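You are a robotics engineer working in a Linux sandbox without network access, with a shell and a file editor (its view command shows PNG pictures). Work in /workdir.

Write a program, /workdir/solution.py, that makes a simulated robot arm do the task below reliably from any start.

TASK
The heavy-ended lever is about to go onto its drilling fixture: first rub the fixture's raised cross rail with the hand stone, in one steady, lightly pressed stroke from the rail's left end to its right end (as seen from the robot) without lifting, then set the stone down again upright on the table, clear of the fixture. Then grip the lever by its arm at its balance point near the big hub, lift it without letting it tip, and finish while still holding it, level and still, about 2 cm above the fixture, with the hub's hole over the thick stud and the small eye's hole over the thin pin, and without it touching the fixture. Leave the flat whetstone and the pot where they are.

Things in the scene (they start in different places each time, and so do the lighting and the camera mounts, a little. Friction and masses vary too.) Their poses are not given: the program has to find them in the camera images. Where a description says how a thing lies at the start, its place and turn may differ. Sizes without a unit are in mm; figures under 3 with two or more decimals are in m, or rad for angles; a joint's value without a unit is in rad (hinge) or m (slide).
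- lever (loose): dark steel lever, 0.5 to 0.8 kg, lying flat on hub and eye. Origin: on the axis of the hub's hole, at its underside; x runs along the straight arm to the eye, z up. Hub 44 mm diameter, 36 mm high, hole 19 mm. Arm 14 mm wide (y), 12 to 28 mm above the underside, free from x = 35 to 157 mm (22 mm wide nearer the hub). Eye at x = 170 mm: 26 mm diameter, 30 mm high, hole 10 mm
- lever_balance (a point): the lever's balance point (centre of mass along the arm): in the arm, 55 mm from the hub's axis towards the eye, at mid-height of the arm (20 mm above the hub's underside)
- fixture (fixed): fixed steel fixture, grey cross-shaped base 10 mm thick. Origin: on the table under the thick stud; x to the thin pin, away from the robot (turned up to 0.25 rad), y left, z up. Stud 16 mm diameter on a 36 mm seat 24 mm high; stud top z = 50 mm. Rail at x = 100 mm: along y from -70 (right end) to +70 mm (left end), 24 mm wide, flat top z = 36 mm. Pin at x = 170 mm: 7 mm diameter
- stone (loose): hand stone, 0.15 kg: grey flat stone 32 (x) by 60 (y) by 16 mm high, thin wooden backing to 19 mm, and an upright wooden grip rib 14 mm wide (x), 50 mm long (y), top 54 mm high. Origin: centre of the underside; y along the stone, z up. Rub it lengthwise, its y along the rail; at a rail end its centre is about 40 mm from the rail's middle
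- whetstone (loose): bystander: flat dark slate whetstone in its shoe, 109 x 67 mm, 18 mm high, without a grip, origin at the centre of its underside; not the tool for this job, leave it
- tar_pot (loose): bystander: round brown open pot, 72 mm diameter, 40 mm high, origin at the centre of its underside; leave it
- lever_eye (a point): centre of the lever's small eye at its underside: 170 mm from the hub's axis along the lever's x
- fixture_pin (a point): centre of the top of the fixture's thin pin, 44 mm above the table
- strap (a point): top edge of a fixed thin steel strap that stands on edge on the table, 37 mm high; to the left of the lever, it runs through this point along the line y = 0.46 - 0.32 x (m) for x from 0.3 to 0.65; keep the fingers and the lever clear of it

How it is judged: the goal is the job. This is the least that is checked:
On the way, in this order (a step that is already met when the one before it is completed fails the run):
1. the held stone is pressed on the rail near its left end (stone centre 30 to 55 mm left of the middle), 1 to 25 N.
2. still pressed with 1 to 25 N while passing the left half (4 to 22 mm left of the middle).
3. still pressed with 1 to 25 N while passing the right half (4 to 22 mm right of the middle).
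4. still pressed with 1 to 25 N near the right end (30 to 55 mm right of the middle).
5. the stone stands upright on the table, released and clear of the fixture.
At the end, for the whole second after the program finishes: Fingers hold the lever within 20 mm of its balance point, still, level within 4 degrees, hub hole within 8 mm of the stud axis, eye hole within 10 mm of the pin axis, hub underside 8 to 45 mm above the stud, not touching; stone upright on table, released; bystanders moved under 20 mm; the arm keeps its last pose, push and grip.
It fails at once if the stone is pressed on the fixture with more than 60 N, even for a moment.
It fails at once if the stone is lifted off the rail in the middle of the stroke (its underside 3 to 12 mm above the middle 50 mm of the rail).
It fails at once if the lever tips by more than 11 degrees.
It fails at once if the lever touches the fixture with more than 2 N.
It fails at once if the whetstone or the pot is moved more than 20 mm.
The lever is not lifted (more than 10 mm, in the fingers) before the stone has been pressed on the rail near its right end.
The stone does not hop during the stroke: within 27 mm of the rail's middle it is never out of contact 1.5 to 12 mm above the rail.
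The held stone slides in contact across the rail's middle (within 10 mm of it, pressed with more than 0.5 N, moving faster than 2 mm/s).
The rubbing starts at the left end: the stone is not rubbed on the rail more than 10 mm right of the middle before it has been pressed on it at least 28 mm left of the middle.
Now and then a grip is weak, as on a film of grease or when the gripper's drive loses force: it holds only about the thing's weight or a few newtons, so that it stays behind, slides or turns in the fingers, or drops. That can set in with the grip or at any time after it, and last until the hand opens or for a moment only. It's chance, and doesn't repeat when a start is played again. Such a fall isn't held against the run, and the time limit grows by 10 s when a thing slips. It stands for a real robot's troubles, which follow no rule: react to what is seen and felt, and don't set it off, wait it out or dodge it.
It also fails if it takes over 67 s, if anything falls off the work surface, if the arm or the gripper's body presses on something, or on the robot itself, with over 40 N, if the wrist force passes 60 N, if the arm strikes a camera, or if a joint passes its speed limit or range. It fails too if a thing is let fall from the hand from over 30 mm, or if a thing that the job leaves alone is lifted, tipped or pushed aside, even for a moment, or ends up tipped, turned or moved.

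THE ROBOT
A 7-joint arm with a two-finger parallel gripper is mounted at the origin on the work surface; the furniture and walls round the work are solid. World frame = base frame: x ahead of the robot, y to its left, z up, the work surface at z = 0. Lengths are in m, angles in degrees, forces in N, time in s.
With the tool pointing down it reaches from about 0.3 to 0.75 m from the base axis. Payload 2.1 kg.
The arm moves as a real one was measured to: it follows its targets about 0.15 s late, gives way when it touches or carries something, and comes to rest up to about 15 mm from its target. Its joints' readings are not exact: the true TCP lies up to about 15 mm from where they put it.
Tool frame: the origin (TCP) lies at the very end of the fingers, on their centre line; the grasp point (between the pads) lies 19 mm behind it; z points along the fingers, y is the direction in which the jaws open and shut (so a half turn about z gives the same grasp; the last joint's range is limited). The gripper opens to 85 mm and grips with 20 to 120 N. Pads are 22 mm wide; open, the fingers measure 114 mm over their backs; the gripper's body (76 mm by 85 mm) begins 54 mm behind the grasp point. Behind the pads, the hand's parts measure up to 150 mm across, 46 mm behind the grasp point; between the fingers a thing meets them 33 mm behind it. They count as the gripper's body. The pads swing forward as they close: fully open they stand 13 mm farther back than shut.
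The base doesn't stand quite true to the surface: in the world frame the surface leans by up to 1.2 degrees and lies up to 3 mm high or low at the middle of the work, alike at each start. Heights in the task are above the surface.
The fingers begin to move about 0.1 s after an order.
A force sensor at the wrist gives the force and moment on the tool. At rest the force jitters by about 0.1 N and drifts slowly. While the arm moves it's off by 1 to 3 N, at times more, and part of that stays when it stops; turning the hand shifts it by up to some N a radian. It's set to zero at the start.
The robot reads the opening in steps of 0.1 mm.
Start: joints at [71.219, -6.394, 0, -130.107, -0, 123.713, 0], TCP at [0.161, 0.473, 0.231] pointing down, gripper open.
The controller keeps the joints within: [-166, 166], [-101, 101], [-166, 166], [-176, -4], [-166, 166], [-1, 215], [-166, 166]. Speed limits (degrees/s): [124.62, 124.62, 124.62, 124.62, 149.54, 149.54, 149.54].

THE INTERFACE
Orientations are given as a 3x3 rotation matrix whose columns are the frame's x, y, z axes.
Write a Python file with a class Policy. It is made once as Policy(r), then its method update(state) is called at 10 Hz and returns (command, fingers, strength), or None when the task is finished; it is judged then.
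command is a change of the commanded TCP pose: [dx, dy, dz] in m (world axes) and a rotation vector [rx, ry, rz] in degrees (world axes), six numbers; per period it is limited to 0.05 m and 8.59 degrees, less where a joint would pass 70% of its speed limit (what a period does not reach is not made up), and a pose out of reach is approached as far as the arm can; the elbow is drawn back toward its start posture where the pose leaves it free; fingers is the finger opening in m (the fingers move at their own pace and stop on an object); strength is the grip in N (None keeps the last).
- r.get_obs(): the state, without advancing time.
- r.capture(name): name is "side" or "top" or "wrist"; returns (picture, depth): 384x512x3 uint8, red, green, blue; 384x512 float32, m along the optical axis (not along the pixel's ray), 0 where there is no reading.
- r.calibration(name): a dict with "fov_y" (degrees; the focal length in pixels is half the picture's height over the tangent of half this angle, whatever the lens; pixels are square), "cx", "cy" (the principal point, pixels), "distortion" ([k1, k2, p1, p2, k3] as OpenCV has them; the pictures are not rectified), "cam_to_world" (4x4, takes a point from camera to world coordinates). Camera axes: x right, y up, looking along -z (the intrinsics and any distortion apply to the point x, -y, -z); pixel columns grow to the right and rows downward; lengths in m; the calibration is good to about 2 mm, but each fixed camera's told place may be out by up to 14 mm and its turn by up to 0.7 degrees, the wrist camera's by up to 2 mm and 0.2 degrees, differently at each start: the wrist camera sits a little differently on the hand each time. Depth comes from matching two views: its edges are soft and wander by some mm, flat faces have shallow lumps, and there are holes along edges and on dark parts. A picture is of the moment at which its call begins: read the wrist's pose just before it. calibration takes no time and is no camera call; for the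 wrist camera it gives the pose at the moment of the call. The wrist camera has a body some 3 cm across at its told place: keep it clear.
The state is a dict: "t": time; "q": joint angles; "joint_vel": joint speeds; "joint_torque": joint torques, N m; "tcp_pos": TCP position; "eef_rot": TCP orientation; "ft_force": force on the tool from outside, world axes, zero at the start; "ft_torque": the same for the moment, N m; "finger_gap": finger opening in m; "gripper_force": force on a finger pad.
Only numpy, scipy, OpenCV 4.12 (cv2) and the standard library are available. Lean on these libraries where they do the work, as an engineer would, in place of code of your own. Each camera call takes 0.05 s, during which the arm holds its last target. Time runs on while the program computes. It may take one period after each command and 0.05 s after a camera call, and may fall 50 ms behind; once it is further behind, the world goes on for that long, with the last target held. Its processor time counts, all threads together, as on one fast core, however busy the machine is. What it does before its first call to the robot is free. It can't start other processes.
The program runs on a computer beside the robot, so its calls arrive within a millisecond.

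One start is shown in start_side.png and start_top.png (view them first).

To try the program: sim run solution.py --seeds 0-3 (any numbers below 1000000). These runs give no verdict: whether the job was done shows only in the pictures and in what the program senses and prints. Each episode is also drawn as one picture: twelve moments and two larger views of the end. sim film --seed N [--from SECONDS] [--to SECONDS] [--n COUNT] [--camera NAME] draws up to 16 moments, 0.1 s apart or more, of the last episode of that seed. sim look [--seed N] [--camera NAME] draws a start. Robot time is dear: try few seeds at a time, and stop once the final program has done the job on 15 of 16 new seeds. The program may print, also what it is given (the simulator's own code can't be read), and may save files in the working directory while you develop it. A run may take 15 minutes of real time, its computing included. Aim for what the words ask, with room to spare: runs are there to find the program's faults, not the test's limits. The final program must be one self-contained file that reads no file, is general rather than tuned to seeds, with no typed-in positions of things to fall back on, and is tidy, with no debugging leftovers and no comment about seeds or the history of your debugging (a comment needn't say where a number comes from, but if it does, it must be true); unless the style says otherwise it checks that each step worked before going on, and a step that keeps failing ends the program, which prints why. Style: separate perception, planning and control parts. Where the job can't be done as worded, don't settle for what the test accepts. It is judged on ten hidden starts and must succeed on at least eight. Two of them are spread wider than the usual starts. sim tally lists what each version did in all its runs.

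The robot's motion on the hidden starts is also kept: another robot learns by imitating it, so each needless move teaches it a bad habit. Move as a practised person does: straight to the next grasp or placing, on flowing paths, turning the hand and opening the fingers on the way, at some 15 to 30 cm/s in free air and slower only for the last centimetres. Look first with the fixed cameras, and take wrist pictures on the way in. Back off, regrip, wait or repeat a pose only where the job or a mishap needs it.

View /workdir/start_side.png

View /workdir/start_top.png

```bash
cd /workdir; ls -la; sim --help; sim run --help; sim look --help; sim film --help; nproc; python3 -c "import matplotlib; print(matplotlib.__version__)"; python3 --version
```

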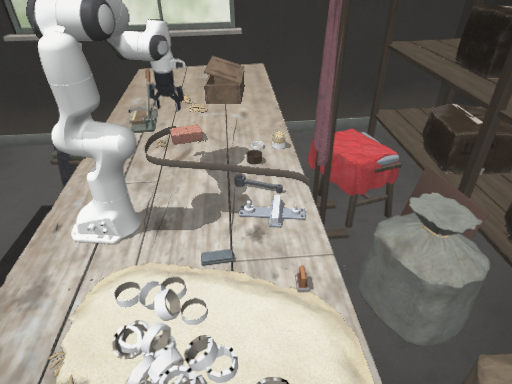

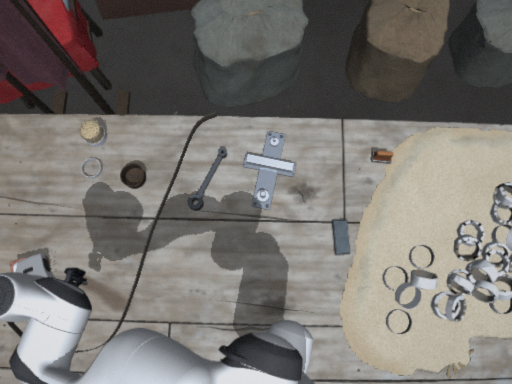

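```text
total 588
drwxr-xr-x  3 agent agent   4096 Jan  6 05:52 .
drwxr-xr-x 23 root  root    4096 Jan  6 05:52 ..
drwxr-xr-x  2 agent agent   4096 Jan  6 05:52 pics
-rw-r--r--  1 agent agent 276947 Jan  1  1970 start_side.png
-rw-r--r--  1 agent agent 307451 Jan  1  1970 start_top.png
usage: sim [-h] {run,look,film,tally} ...

positional arguments:
  {run,look,film,tally}

options:
  -h, --help            show this help message and exit
usage: sim run [-h] [--seeds SEEDS] [--film] program

positional arguments:
  program

options:
  -h, --help     show this help message and exit
  --seeds SEEDS
  --film
usage: sim look [-h] [--seed SEED] [--camera CAMERA]

options:
  -h, --help       show this help message and exit
  --seed SEED
  --camera CAMERA
usage: sim film [-h] [--seed SEED] [--from START] [--to STOP] [--n N]
                [--camera CAMERA]

options:
  -h, --help       show this help message and exit
  --seed SEED
  --from START
  --to STOP
  --n N
  --camera CAMERA
4
Python 3.13.15
Traceback (most recent call last):
  File "<string>", line 1, in <module>
    import matplotlib; print(matplotlib.__version__)
    ^^^^^^^^^^^^^^^^^
ModuleNotFoundError: No module named 'matplotlib'
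```

```bash
mkdir -p /workdir/dev /workdir/data; cd /workdir; cat > dev/grab.py <<'E'
import numpy as np, pickle, time, os
class Policy:
    def __init__(s, r):
        s.r=r
        d={'obs':r.get_obs()}
        for n in ('top','side','wrist'):
            c=r.calibration(n); i,z=r.capture(n); d[n]=(i,z,c)
        for n in ('top','side'):
            c=r.calibration(n); i,z=r.capture(n); d[n+'2']=(i,z,c)
        k=len(os.listdir('/workdir/data'))
        pickle.dump(d,open(f'/workdir/data/s{k}.pkl','wb'))
        print(k,os.getcwd())
        if k==0:
            print(d['obs'])
            for n in ('top','side','wrist'): print(n,d[n][2])
    def update(s,st): return None
E
time sim run dev/grab.py --seeds 0-7; ls data pics; sim tally
```

```text
seed 0: ran (1.55 s)
  peaks (forces smoothed over 0.04 s; joint_speed as a share of its limit): {'wrist_N': 0.04, 'joint_speed': 0.0}
  printed:
    3 /workdir
seed 1: ran (1.55 s)
  peaks (forces smoothed over 0.04 s; joint_speed as a share of its limit): {'wrist_N': 0.04, 'joint_speed': 0.0}
  printed:
    0 /workdir
    {'t': 0.0, 'q': array([ 7.12188005e+01, -6.19584249e+00,  1.66119513e-04, -1.30066216e+02,
            2.37768157e-04,  1.23716835e+02, -3.74135213e-04]), 'joint_vel': array([-0.09628703, -0.02903864,  0.11688088,  0.06508488,  0.06115767,
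            0.10273922,  0.05582664]), 'joint_torque': array([  0.44692706, -26.96161201,   0.37963799,  22.79586637,
             0.58875208,   2.52997272,  -0.1062867 ]), 'tcp_pos': array([0.16096754, 0.47335485, 0.22991387]), 'eef_rot': array([[ 3.21947168e-01,  9.46757240e-01, -8.65722776e-04],
           [ 9.46753843e-01, -3.21948332e-01, -2.53605638e-03],
           [-2.67974775e-03, -3.15019376e-06, -9.99996409e-01]]), 'ft_force': array([0., 0., 0.]), 'ft_torque': array([ 0.00352843, -0.0080729 ,  0.00238845]), 'gripper_force': 0.0, 'finger_gap': 0.085374}
    top {'fov_y': 45.1753511172406, 'cx': 258.26228239565756, 'cy': 190.40236637007104, 'distortion': array([-0.09676594,  0.        ,  0.        ,  0.        ,  0.        ]), 'cam_to_world': array([[-0.01871731,  0.97915673, -0.20224183,  0.17813368],
           [-0.99981282, -0.01733919,  0.00858388,  0.06841823],
           [ 0.00489825,  0.20236464,  0.97929799,  1.33321035],
           [ 0.        ,  0.        ,  0.        ,  1.        ]])}
    side {'fov_y': 55.742655644189284, 'cx': 251.67166307016933, 'cy': 196.7092579417226, 'distortion': array([0.03708168, 0.        , 0.        , 0.        , 0.        ]), 'cam_to_world': array([[ 0.99917527,  0.02178126, -0.03426898,  0.41981869],
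           [-0.04042291,  0.61345651, -0.78869328, -1.01341237],
           [ 0.0038438 ,  0.78942807,  0.61383104,  0.84976296],
           [ 0.        ,  0.        ,  0.        ,  1.        ]])}
    wrist {'fov_y': 68.20434904428618, 'cx': 254.18156993489373, 'cy': 188.79579727440276, 'distortion': array([-0.01910262,  0.        ,  0.        ,  0.        ,  0.        ]), 'cam_to_world': array([[-9.46995968e-01, -3.09227850e-01, -8.70446642e-02,
             1.42952735e-01],
           [ 3.21245317e-01, -9.11326291e-01, -2.57460360e-01,
             4.06859891e-01],
           [ 2.87822474e-04, -2.71776614e-01,  9.62360322e-01,
             3.72743508e-01],
           [ 0.00000000e+00,  0.00000000e+00,  0.00000000e+00,
             1.00000000e+00]])}
seed 2: ran (1.55 s)
  peaks (forces smoothed over 0.04 s; joint_speed as a share of its limit): {'wrist_N': 0.04, 'joint_speed': 0.0}
  printed:
    1 /workdir
seed 3: ran (1.55 s)
  peaks (forces smoothed over 0.04 s; joint_speed as a share of its limit): {'wrist_N': 0.04, 'joint_speed': 0.0}
  printed:
    2 /workdir
seed 4: ran (1.55 s)
  peaks (forces smoothed over 0.04 s; joint_speed as a share of its limit): {'wrist_N': 0.04, 'joint_speed': 0.0}
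  printed:
    4 /workdir
seed 5: ran (1.55 s)
  peaks (forces smoothed over 0.04 s; joint_speed as a share of its limit): {'wrist_N': 0.04, 'joint_speed': 0.0}
  printed:
    5 /workdir
seed 6: ran (1.55 s)
  peaks (forces smoothed over 0.04 s; joint_speed as a share of its limit): {'wrist_N': 0.04, 'joint_speed': 0.0}
  printed:
    6 /workdir
seed 7: ran (1.55 s)
  peaks (forces smoothed over 0.04 s; joint_speed as a share of its limit): {'wrist_N': 0.04, 'joint_speed': 0.0}
  printed:
    7 /workdir
8 run
data:
s0.pkl
s1.pkl
s2.pkl
s3.pkl
s4.pkl
s5.pkl
s6.pkl
s7.pkl

pics:
version 1, dev/grab.py: 8 runs, on seeds 0-7; peak wrist force 0 N, highest fall 0 mm, largest shift of a thing to be left alone 0 mm
The program as it stands hasn't run.

real	0m24.531s
user	0m0.034s
sys	0m0.008s
```

```bash
cd /workdir; cat > dev/view0.py <<'E'
import numpy as np,pickle,cv2
D=[pickle.load(open(f'data/s{k}.pkl','rb')) for k in range(8)]
cv2.imwrite('pics/tops.png',np.vstack([np.hstack([d['top'][0][:,:,::-1] for d in D[i:i+3]]+[D[0]['wrist'][0][:,:,::-1]]*(i==6)) for i in (0,3,6)]))
cv2.imwrite('pics/sides.png',np.vstack([np.hstack([d['side'][0][:,:,::-1] for d in D[i:i+3]]+[D[1]['wrist'][0][:,:,::-1]]*(i==6)) for i in (0,3,6)]))
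for d in D: print(d['top'][2]['cam_to_world'][:3,3],d['top'][2]['fov_y'],d['wrist'][2]['cam_to_world'][:3,3])
E
python3 dev/view0.py
```

View /workdir/pics/tops.png

View /workdir/pics/sides.png

```text
[0.17813368 0.06841823 1.33321035] 45.1753511172406 [0.14295273 0.40685989 0.37274351]
[0.17082914 0.05734268 1.37098951] 45.1753511172406 [0.14295195 0.40685942 0.37274305]
[0.18525246 0.05736617 1.3644426 ] 45.1753511172406 [0.14295251 0.40685971 0.3727437 ]
[0.18808183 0.07616812 1.3441465 ] 45.1753511172406 [0.14295279 0.40685985 0.37274411]
[0.1820713  0.06541359 1.32639383] 45.1753511172406 [0.14295299 0.40686007 0.37274345]
[0.1585017  0.06438268 1.35839712] 45.1753511172406 [0.14295195 0.40685938 0.37274342]
[0.16263951 0.04770486 1.36520462] 45.1753511172406 [0.14295271 0.40685987 0.37274355]
[0.17746158 0.07310693 1.33195808] 45.1753511172406 [0.14295301 0.40686016 0.37274286]
```

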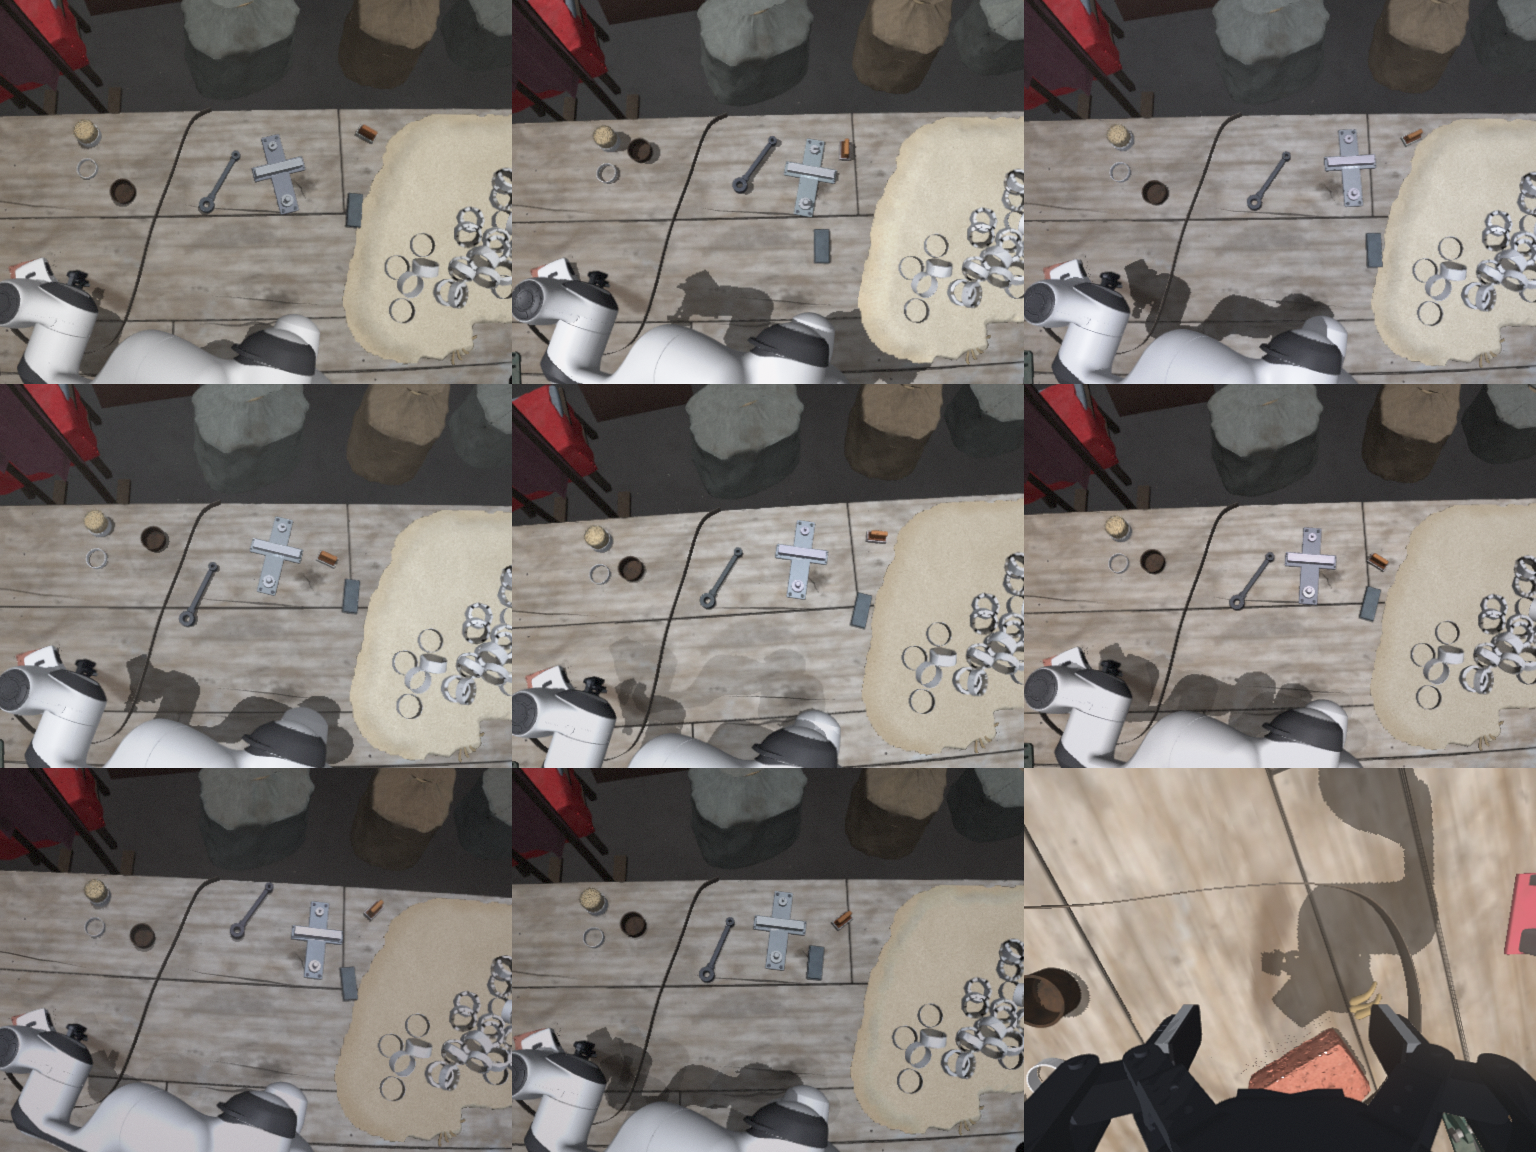

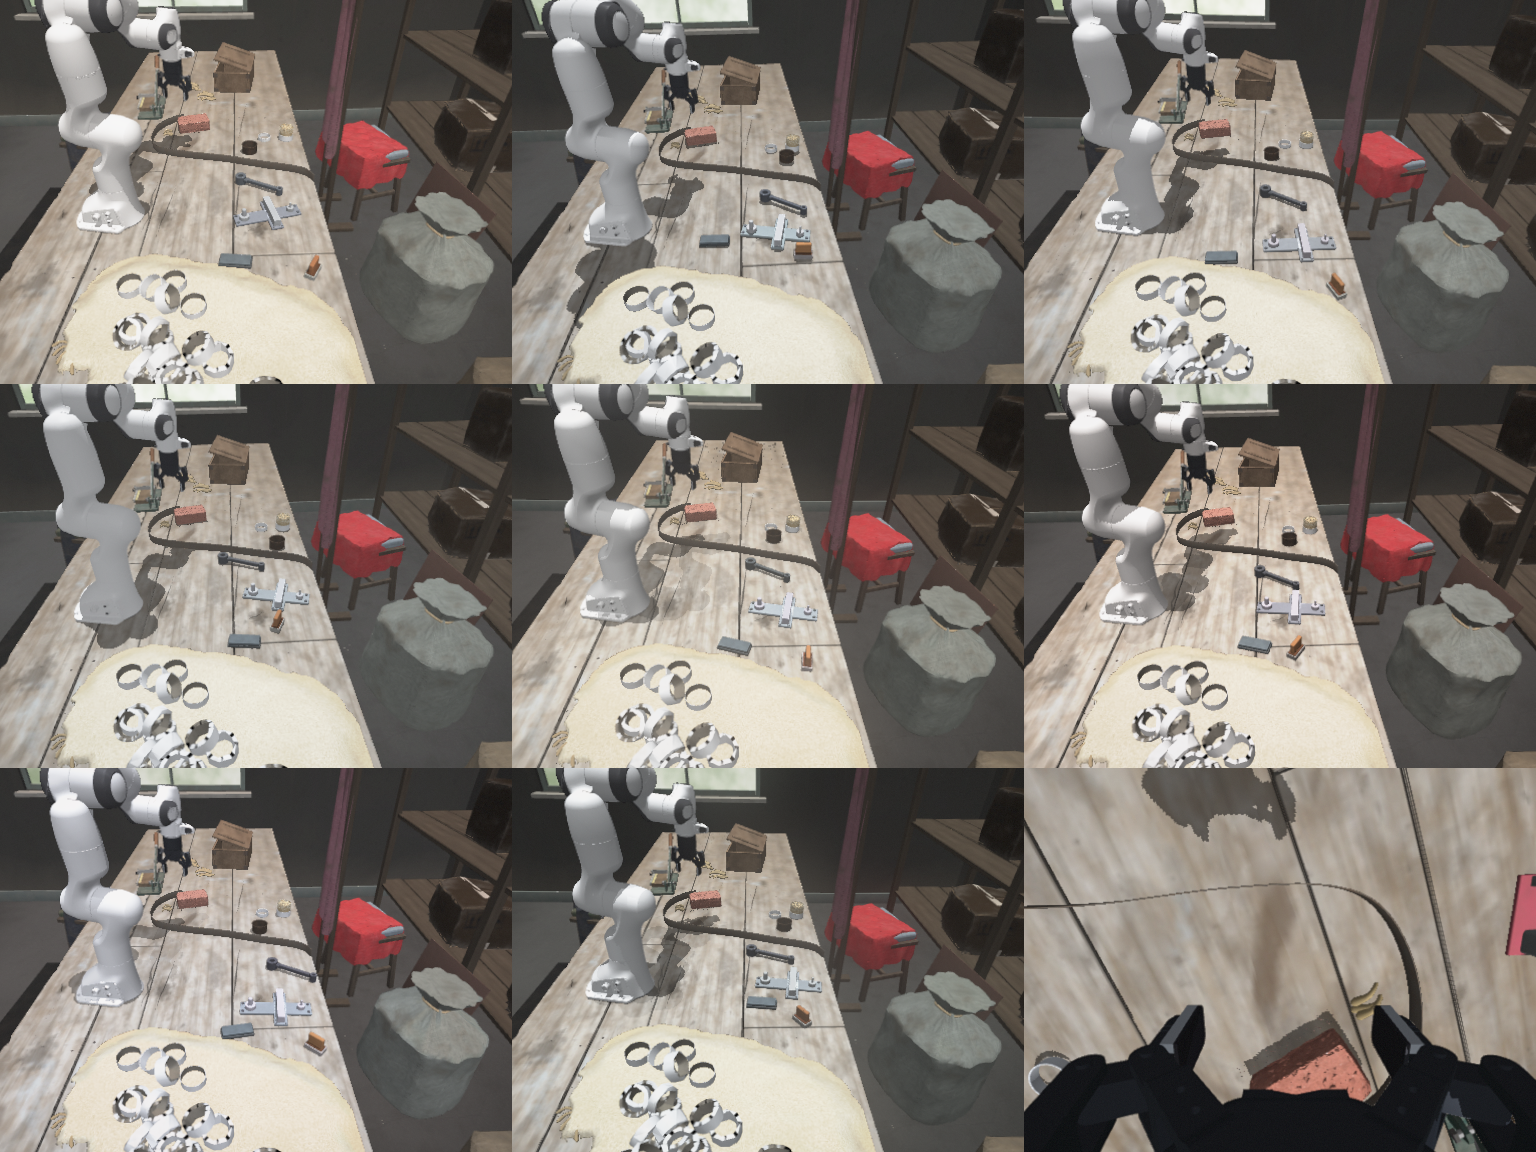

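```bash
cd /workdir; cat > dev/common.py <<'E'
import numpy as np,pickle,cv2
def cloud(img,z,c):
    H,W=z.shape; f=H/2/np.tan(np.radians(c['fov_y'])/2)
    K=np.array([[f,0,c['cx']],[0,f,c['cy']],[0,0,1]])
    u,v=np.meshgrid(np.arange(W),np.arange(H))
    n=cv2.undistortPoints(np.stack([u,v],-1).reshape(-1,1,2).astype(np.float64),K,np.array(c['distortion'])).reshape(H,W,2)
    p=np.stack([n[...,0]*z,-n[...,1]*z,-z],-1)
    T=np.array(c['cam_to_world'])
    return p@T[:3,:3].T+T[:3,3]
def hcol(h,ok,lo=-0.01,hi=0.06):
    o=cv2.applyColorMap(np.clip((h-lo)/(hi-lo)*255,0,255).astype(np.uint8),cv2.COLORMAP_TURBO); o[~ok]=0; return o
E
cat > dev/view1.py <<'E'
from common import *
D=[pickle.load(open(f'data/s{k}.pkl','rb')) for k in range(8)]
rows=[]
for k in (1,6,7):
    i,z,c=D[k]['top']; P=cloud(i,z,c)
    sl=np.s_[95:255,150:400]
    rows.append(np.hstack([cv2.resize(a[sl],None,fx=3,fy=3,interpolation=cv2.INTER_NEAREST) for a in (i[:,:,::-1],hcol(P[...,2],z>0))]))
cv2.imwrite('pics/a.png',np.vstack(rows))
for d in D:
  for n in ('top','side'):
    i,z,c=d[n]; P=cloud(i,z,c)[z>0]
    m=(P[:,0]>.25)&(P[:,0]<.7)&(abs(P[:,1])<.3)&(abs(P[:,2])<.03); P=P[m]
    A=np.c_[P[:,0]-.5,P[:,1],np.ones(len(P))]; w=np.ones(len(P),bool)
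    for _ in range(5):
        co=np.linalg.lstsq(A[w],P[w,2],rcond=None)[0]; r=P[:,2]-A@co; w=abs(r)<2.5*r[w].std()
    print(n,co.round(4),r[w].std().round(4),end=' | ')
  print()
E
python3 dev/view1.py
```

View /workdir/pics/a.png

```text
top [ 0.0127  0.0005 -0.0041] 0.0032 | side [ 0.0115 -0.0112 -0.003 ] 0.0023 | 
top [ 0.0202 -0.0037  0.0136] 0.0032 | side [ 0.0228 -0.0011  0.0073] 0.0023 | 
top [ 0.0125 -0.0169  0.0097] 0.0031 | side [ 0.0194 -0.0204 -0.0082] 0.0025 | 
top [ 0.0124 -0.0079  0.0057] 0.0031 | side [ 0.0055 -0.0023 -0.0002] 0.0022 | 
top [ 0.0125 -0.0061 -0.0075] 0.0032 | side [ 0.009  -0.0031  0.0033] 0.0023 | 
top [ 0.013  -0.0092 -0.0049] 0.0032 | side [ 0.0166 -0.0026  0.0131] 0.0022 | 
top [ 0.0192 -0.0155  0.0076] 0.0033 | side [ 0.0234 -0.009   0.0054] 0.0023 | 
top [ 0.0271 -0.0063  0.0038] 0.0032 | side [ 0.0138 -0.0075  0.0066] 0.0022 |
```

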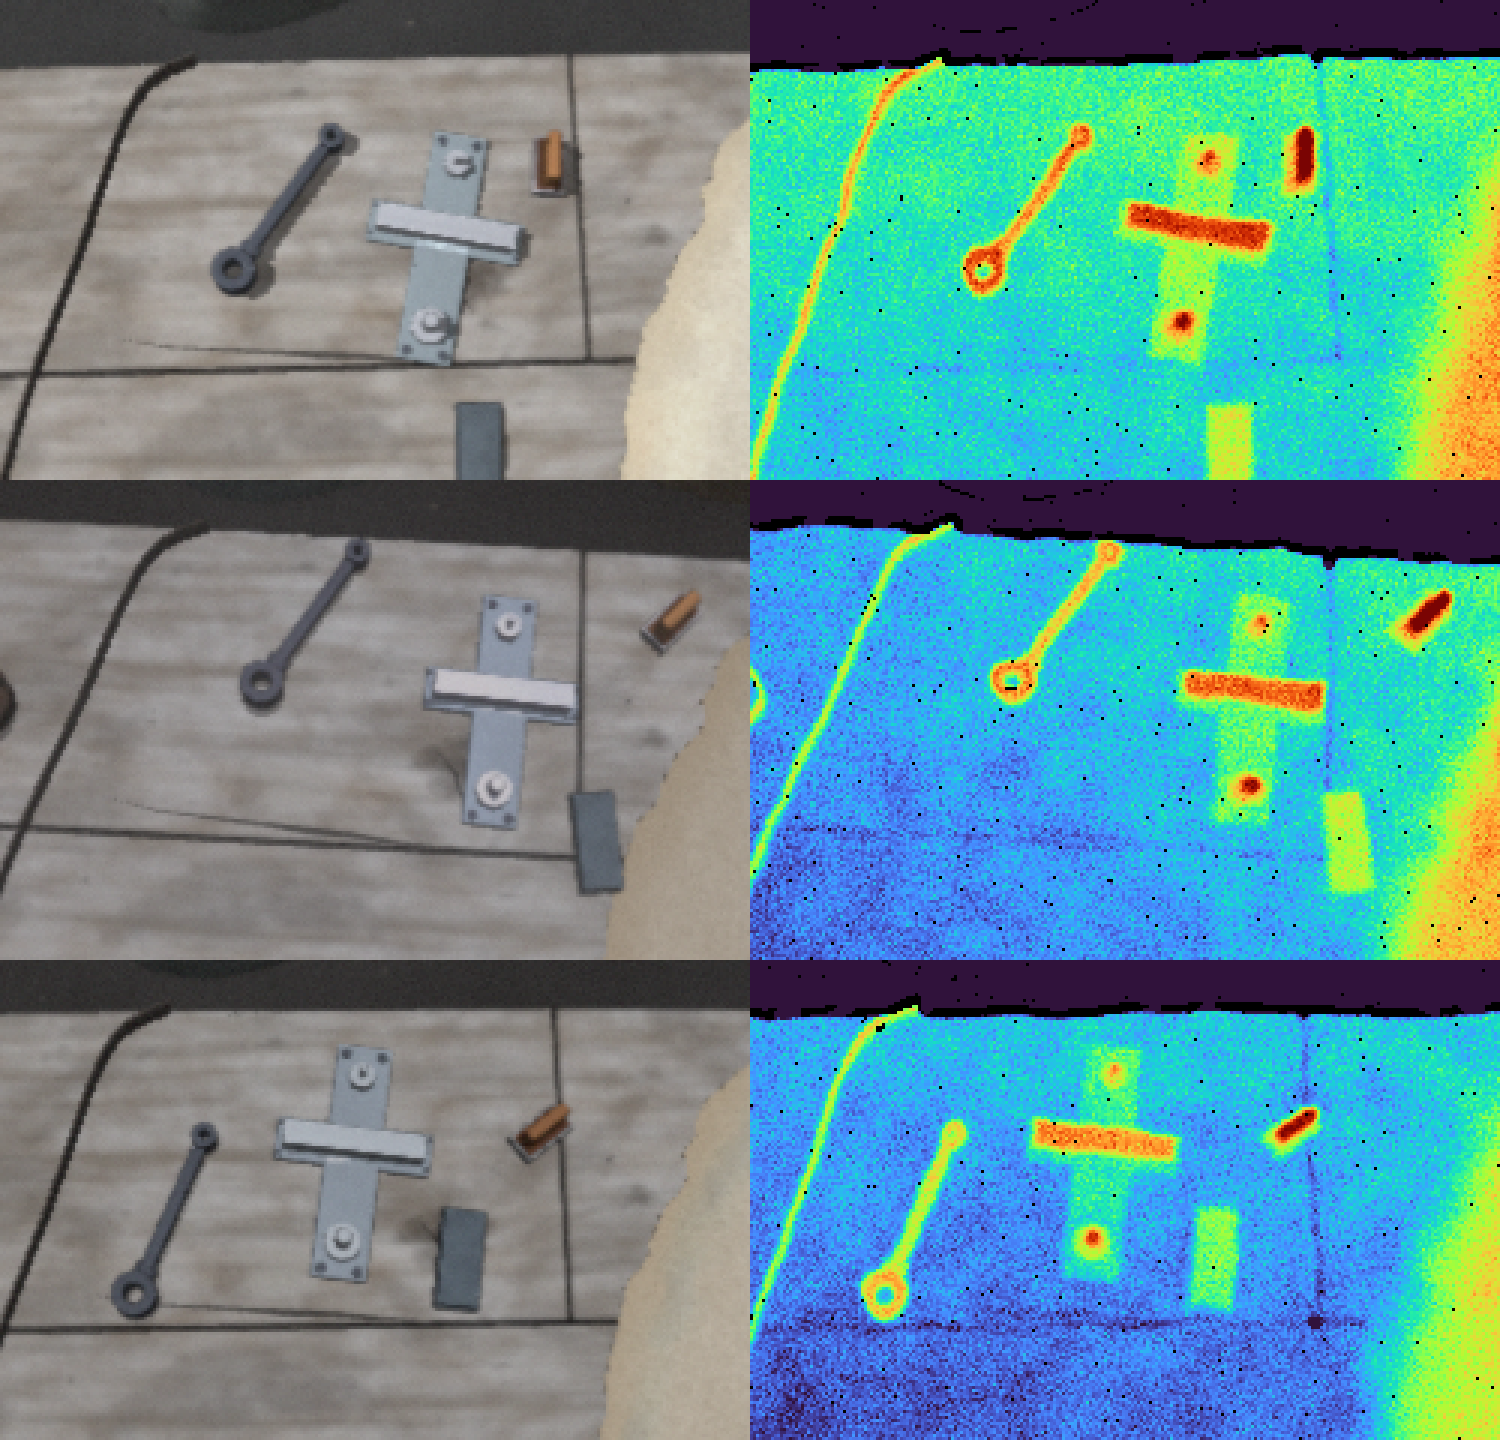

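```bash
cd /workdir; cat > dev/px.py <<'E'
from common import *
d=pickle.load(open('data/s3.pkl','rb')); P=cloud(*d['top'])
for n,(u,v) in dict(stone=(328,173),rail=(276,167),stud=(268,200),hub=(188,233),eye=(213,183),whet=(351,212)).items(): print(n,P[v,u].round(3))
i,z,c=d['wrist']; P=cloud(i,z,c); o=d['obs']; Q=(P-o['tcp_pos'])@o['eef_rot']
cv2.imwrite('pics/a.png',np.hstack([i[:,:,::-1],hcol(z,z>0,0.05,0.42),hcol(Q[...,2],z>0,-0.06,0.01)]))
print(np.linalg.inv(np.r_[np.c_[o['eef_rot'],o['tcp_pos']],[[0,0,0,1]]])@c['cam_to_world'])
print(z[z>0].min())
E
python3 dev/px.py
```

View /workdir/pics/a.png

```text
stone [ 0.537 -0.14   0.052]
rail [0.559 0.011 0.042]
stud [0.464 0.035 0.027]
hub [0.371 0.269 0.01 ]
eye [0.518 0.197 0.019]
whet [ 0.428 -0.209  0.017]
[[-7.66261134e-04 -9.61625157e-01 -2.74365578e-01 -6.91348971e-02]
 [-9.99999665e-01  6.57595007e-04  4.88038538e-04  4.35641281e-03]
 [-2.88888701e-04  2.74365860e-01 -9.61625338e-01 -1.42633769e-01]
 [ 0.00000000e+00  0.00000000e+00  0.00000000e+00  1.00000000e+00]]
0.052202757
```

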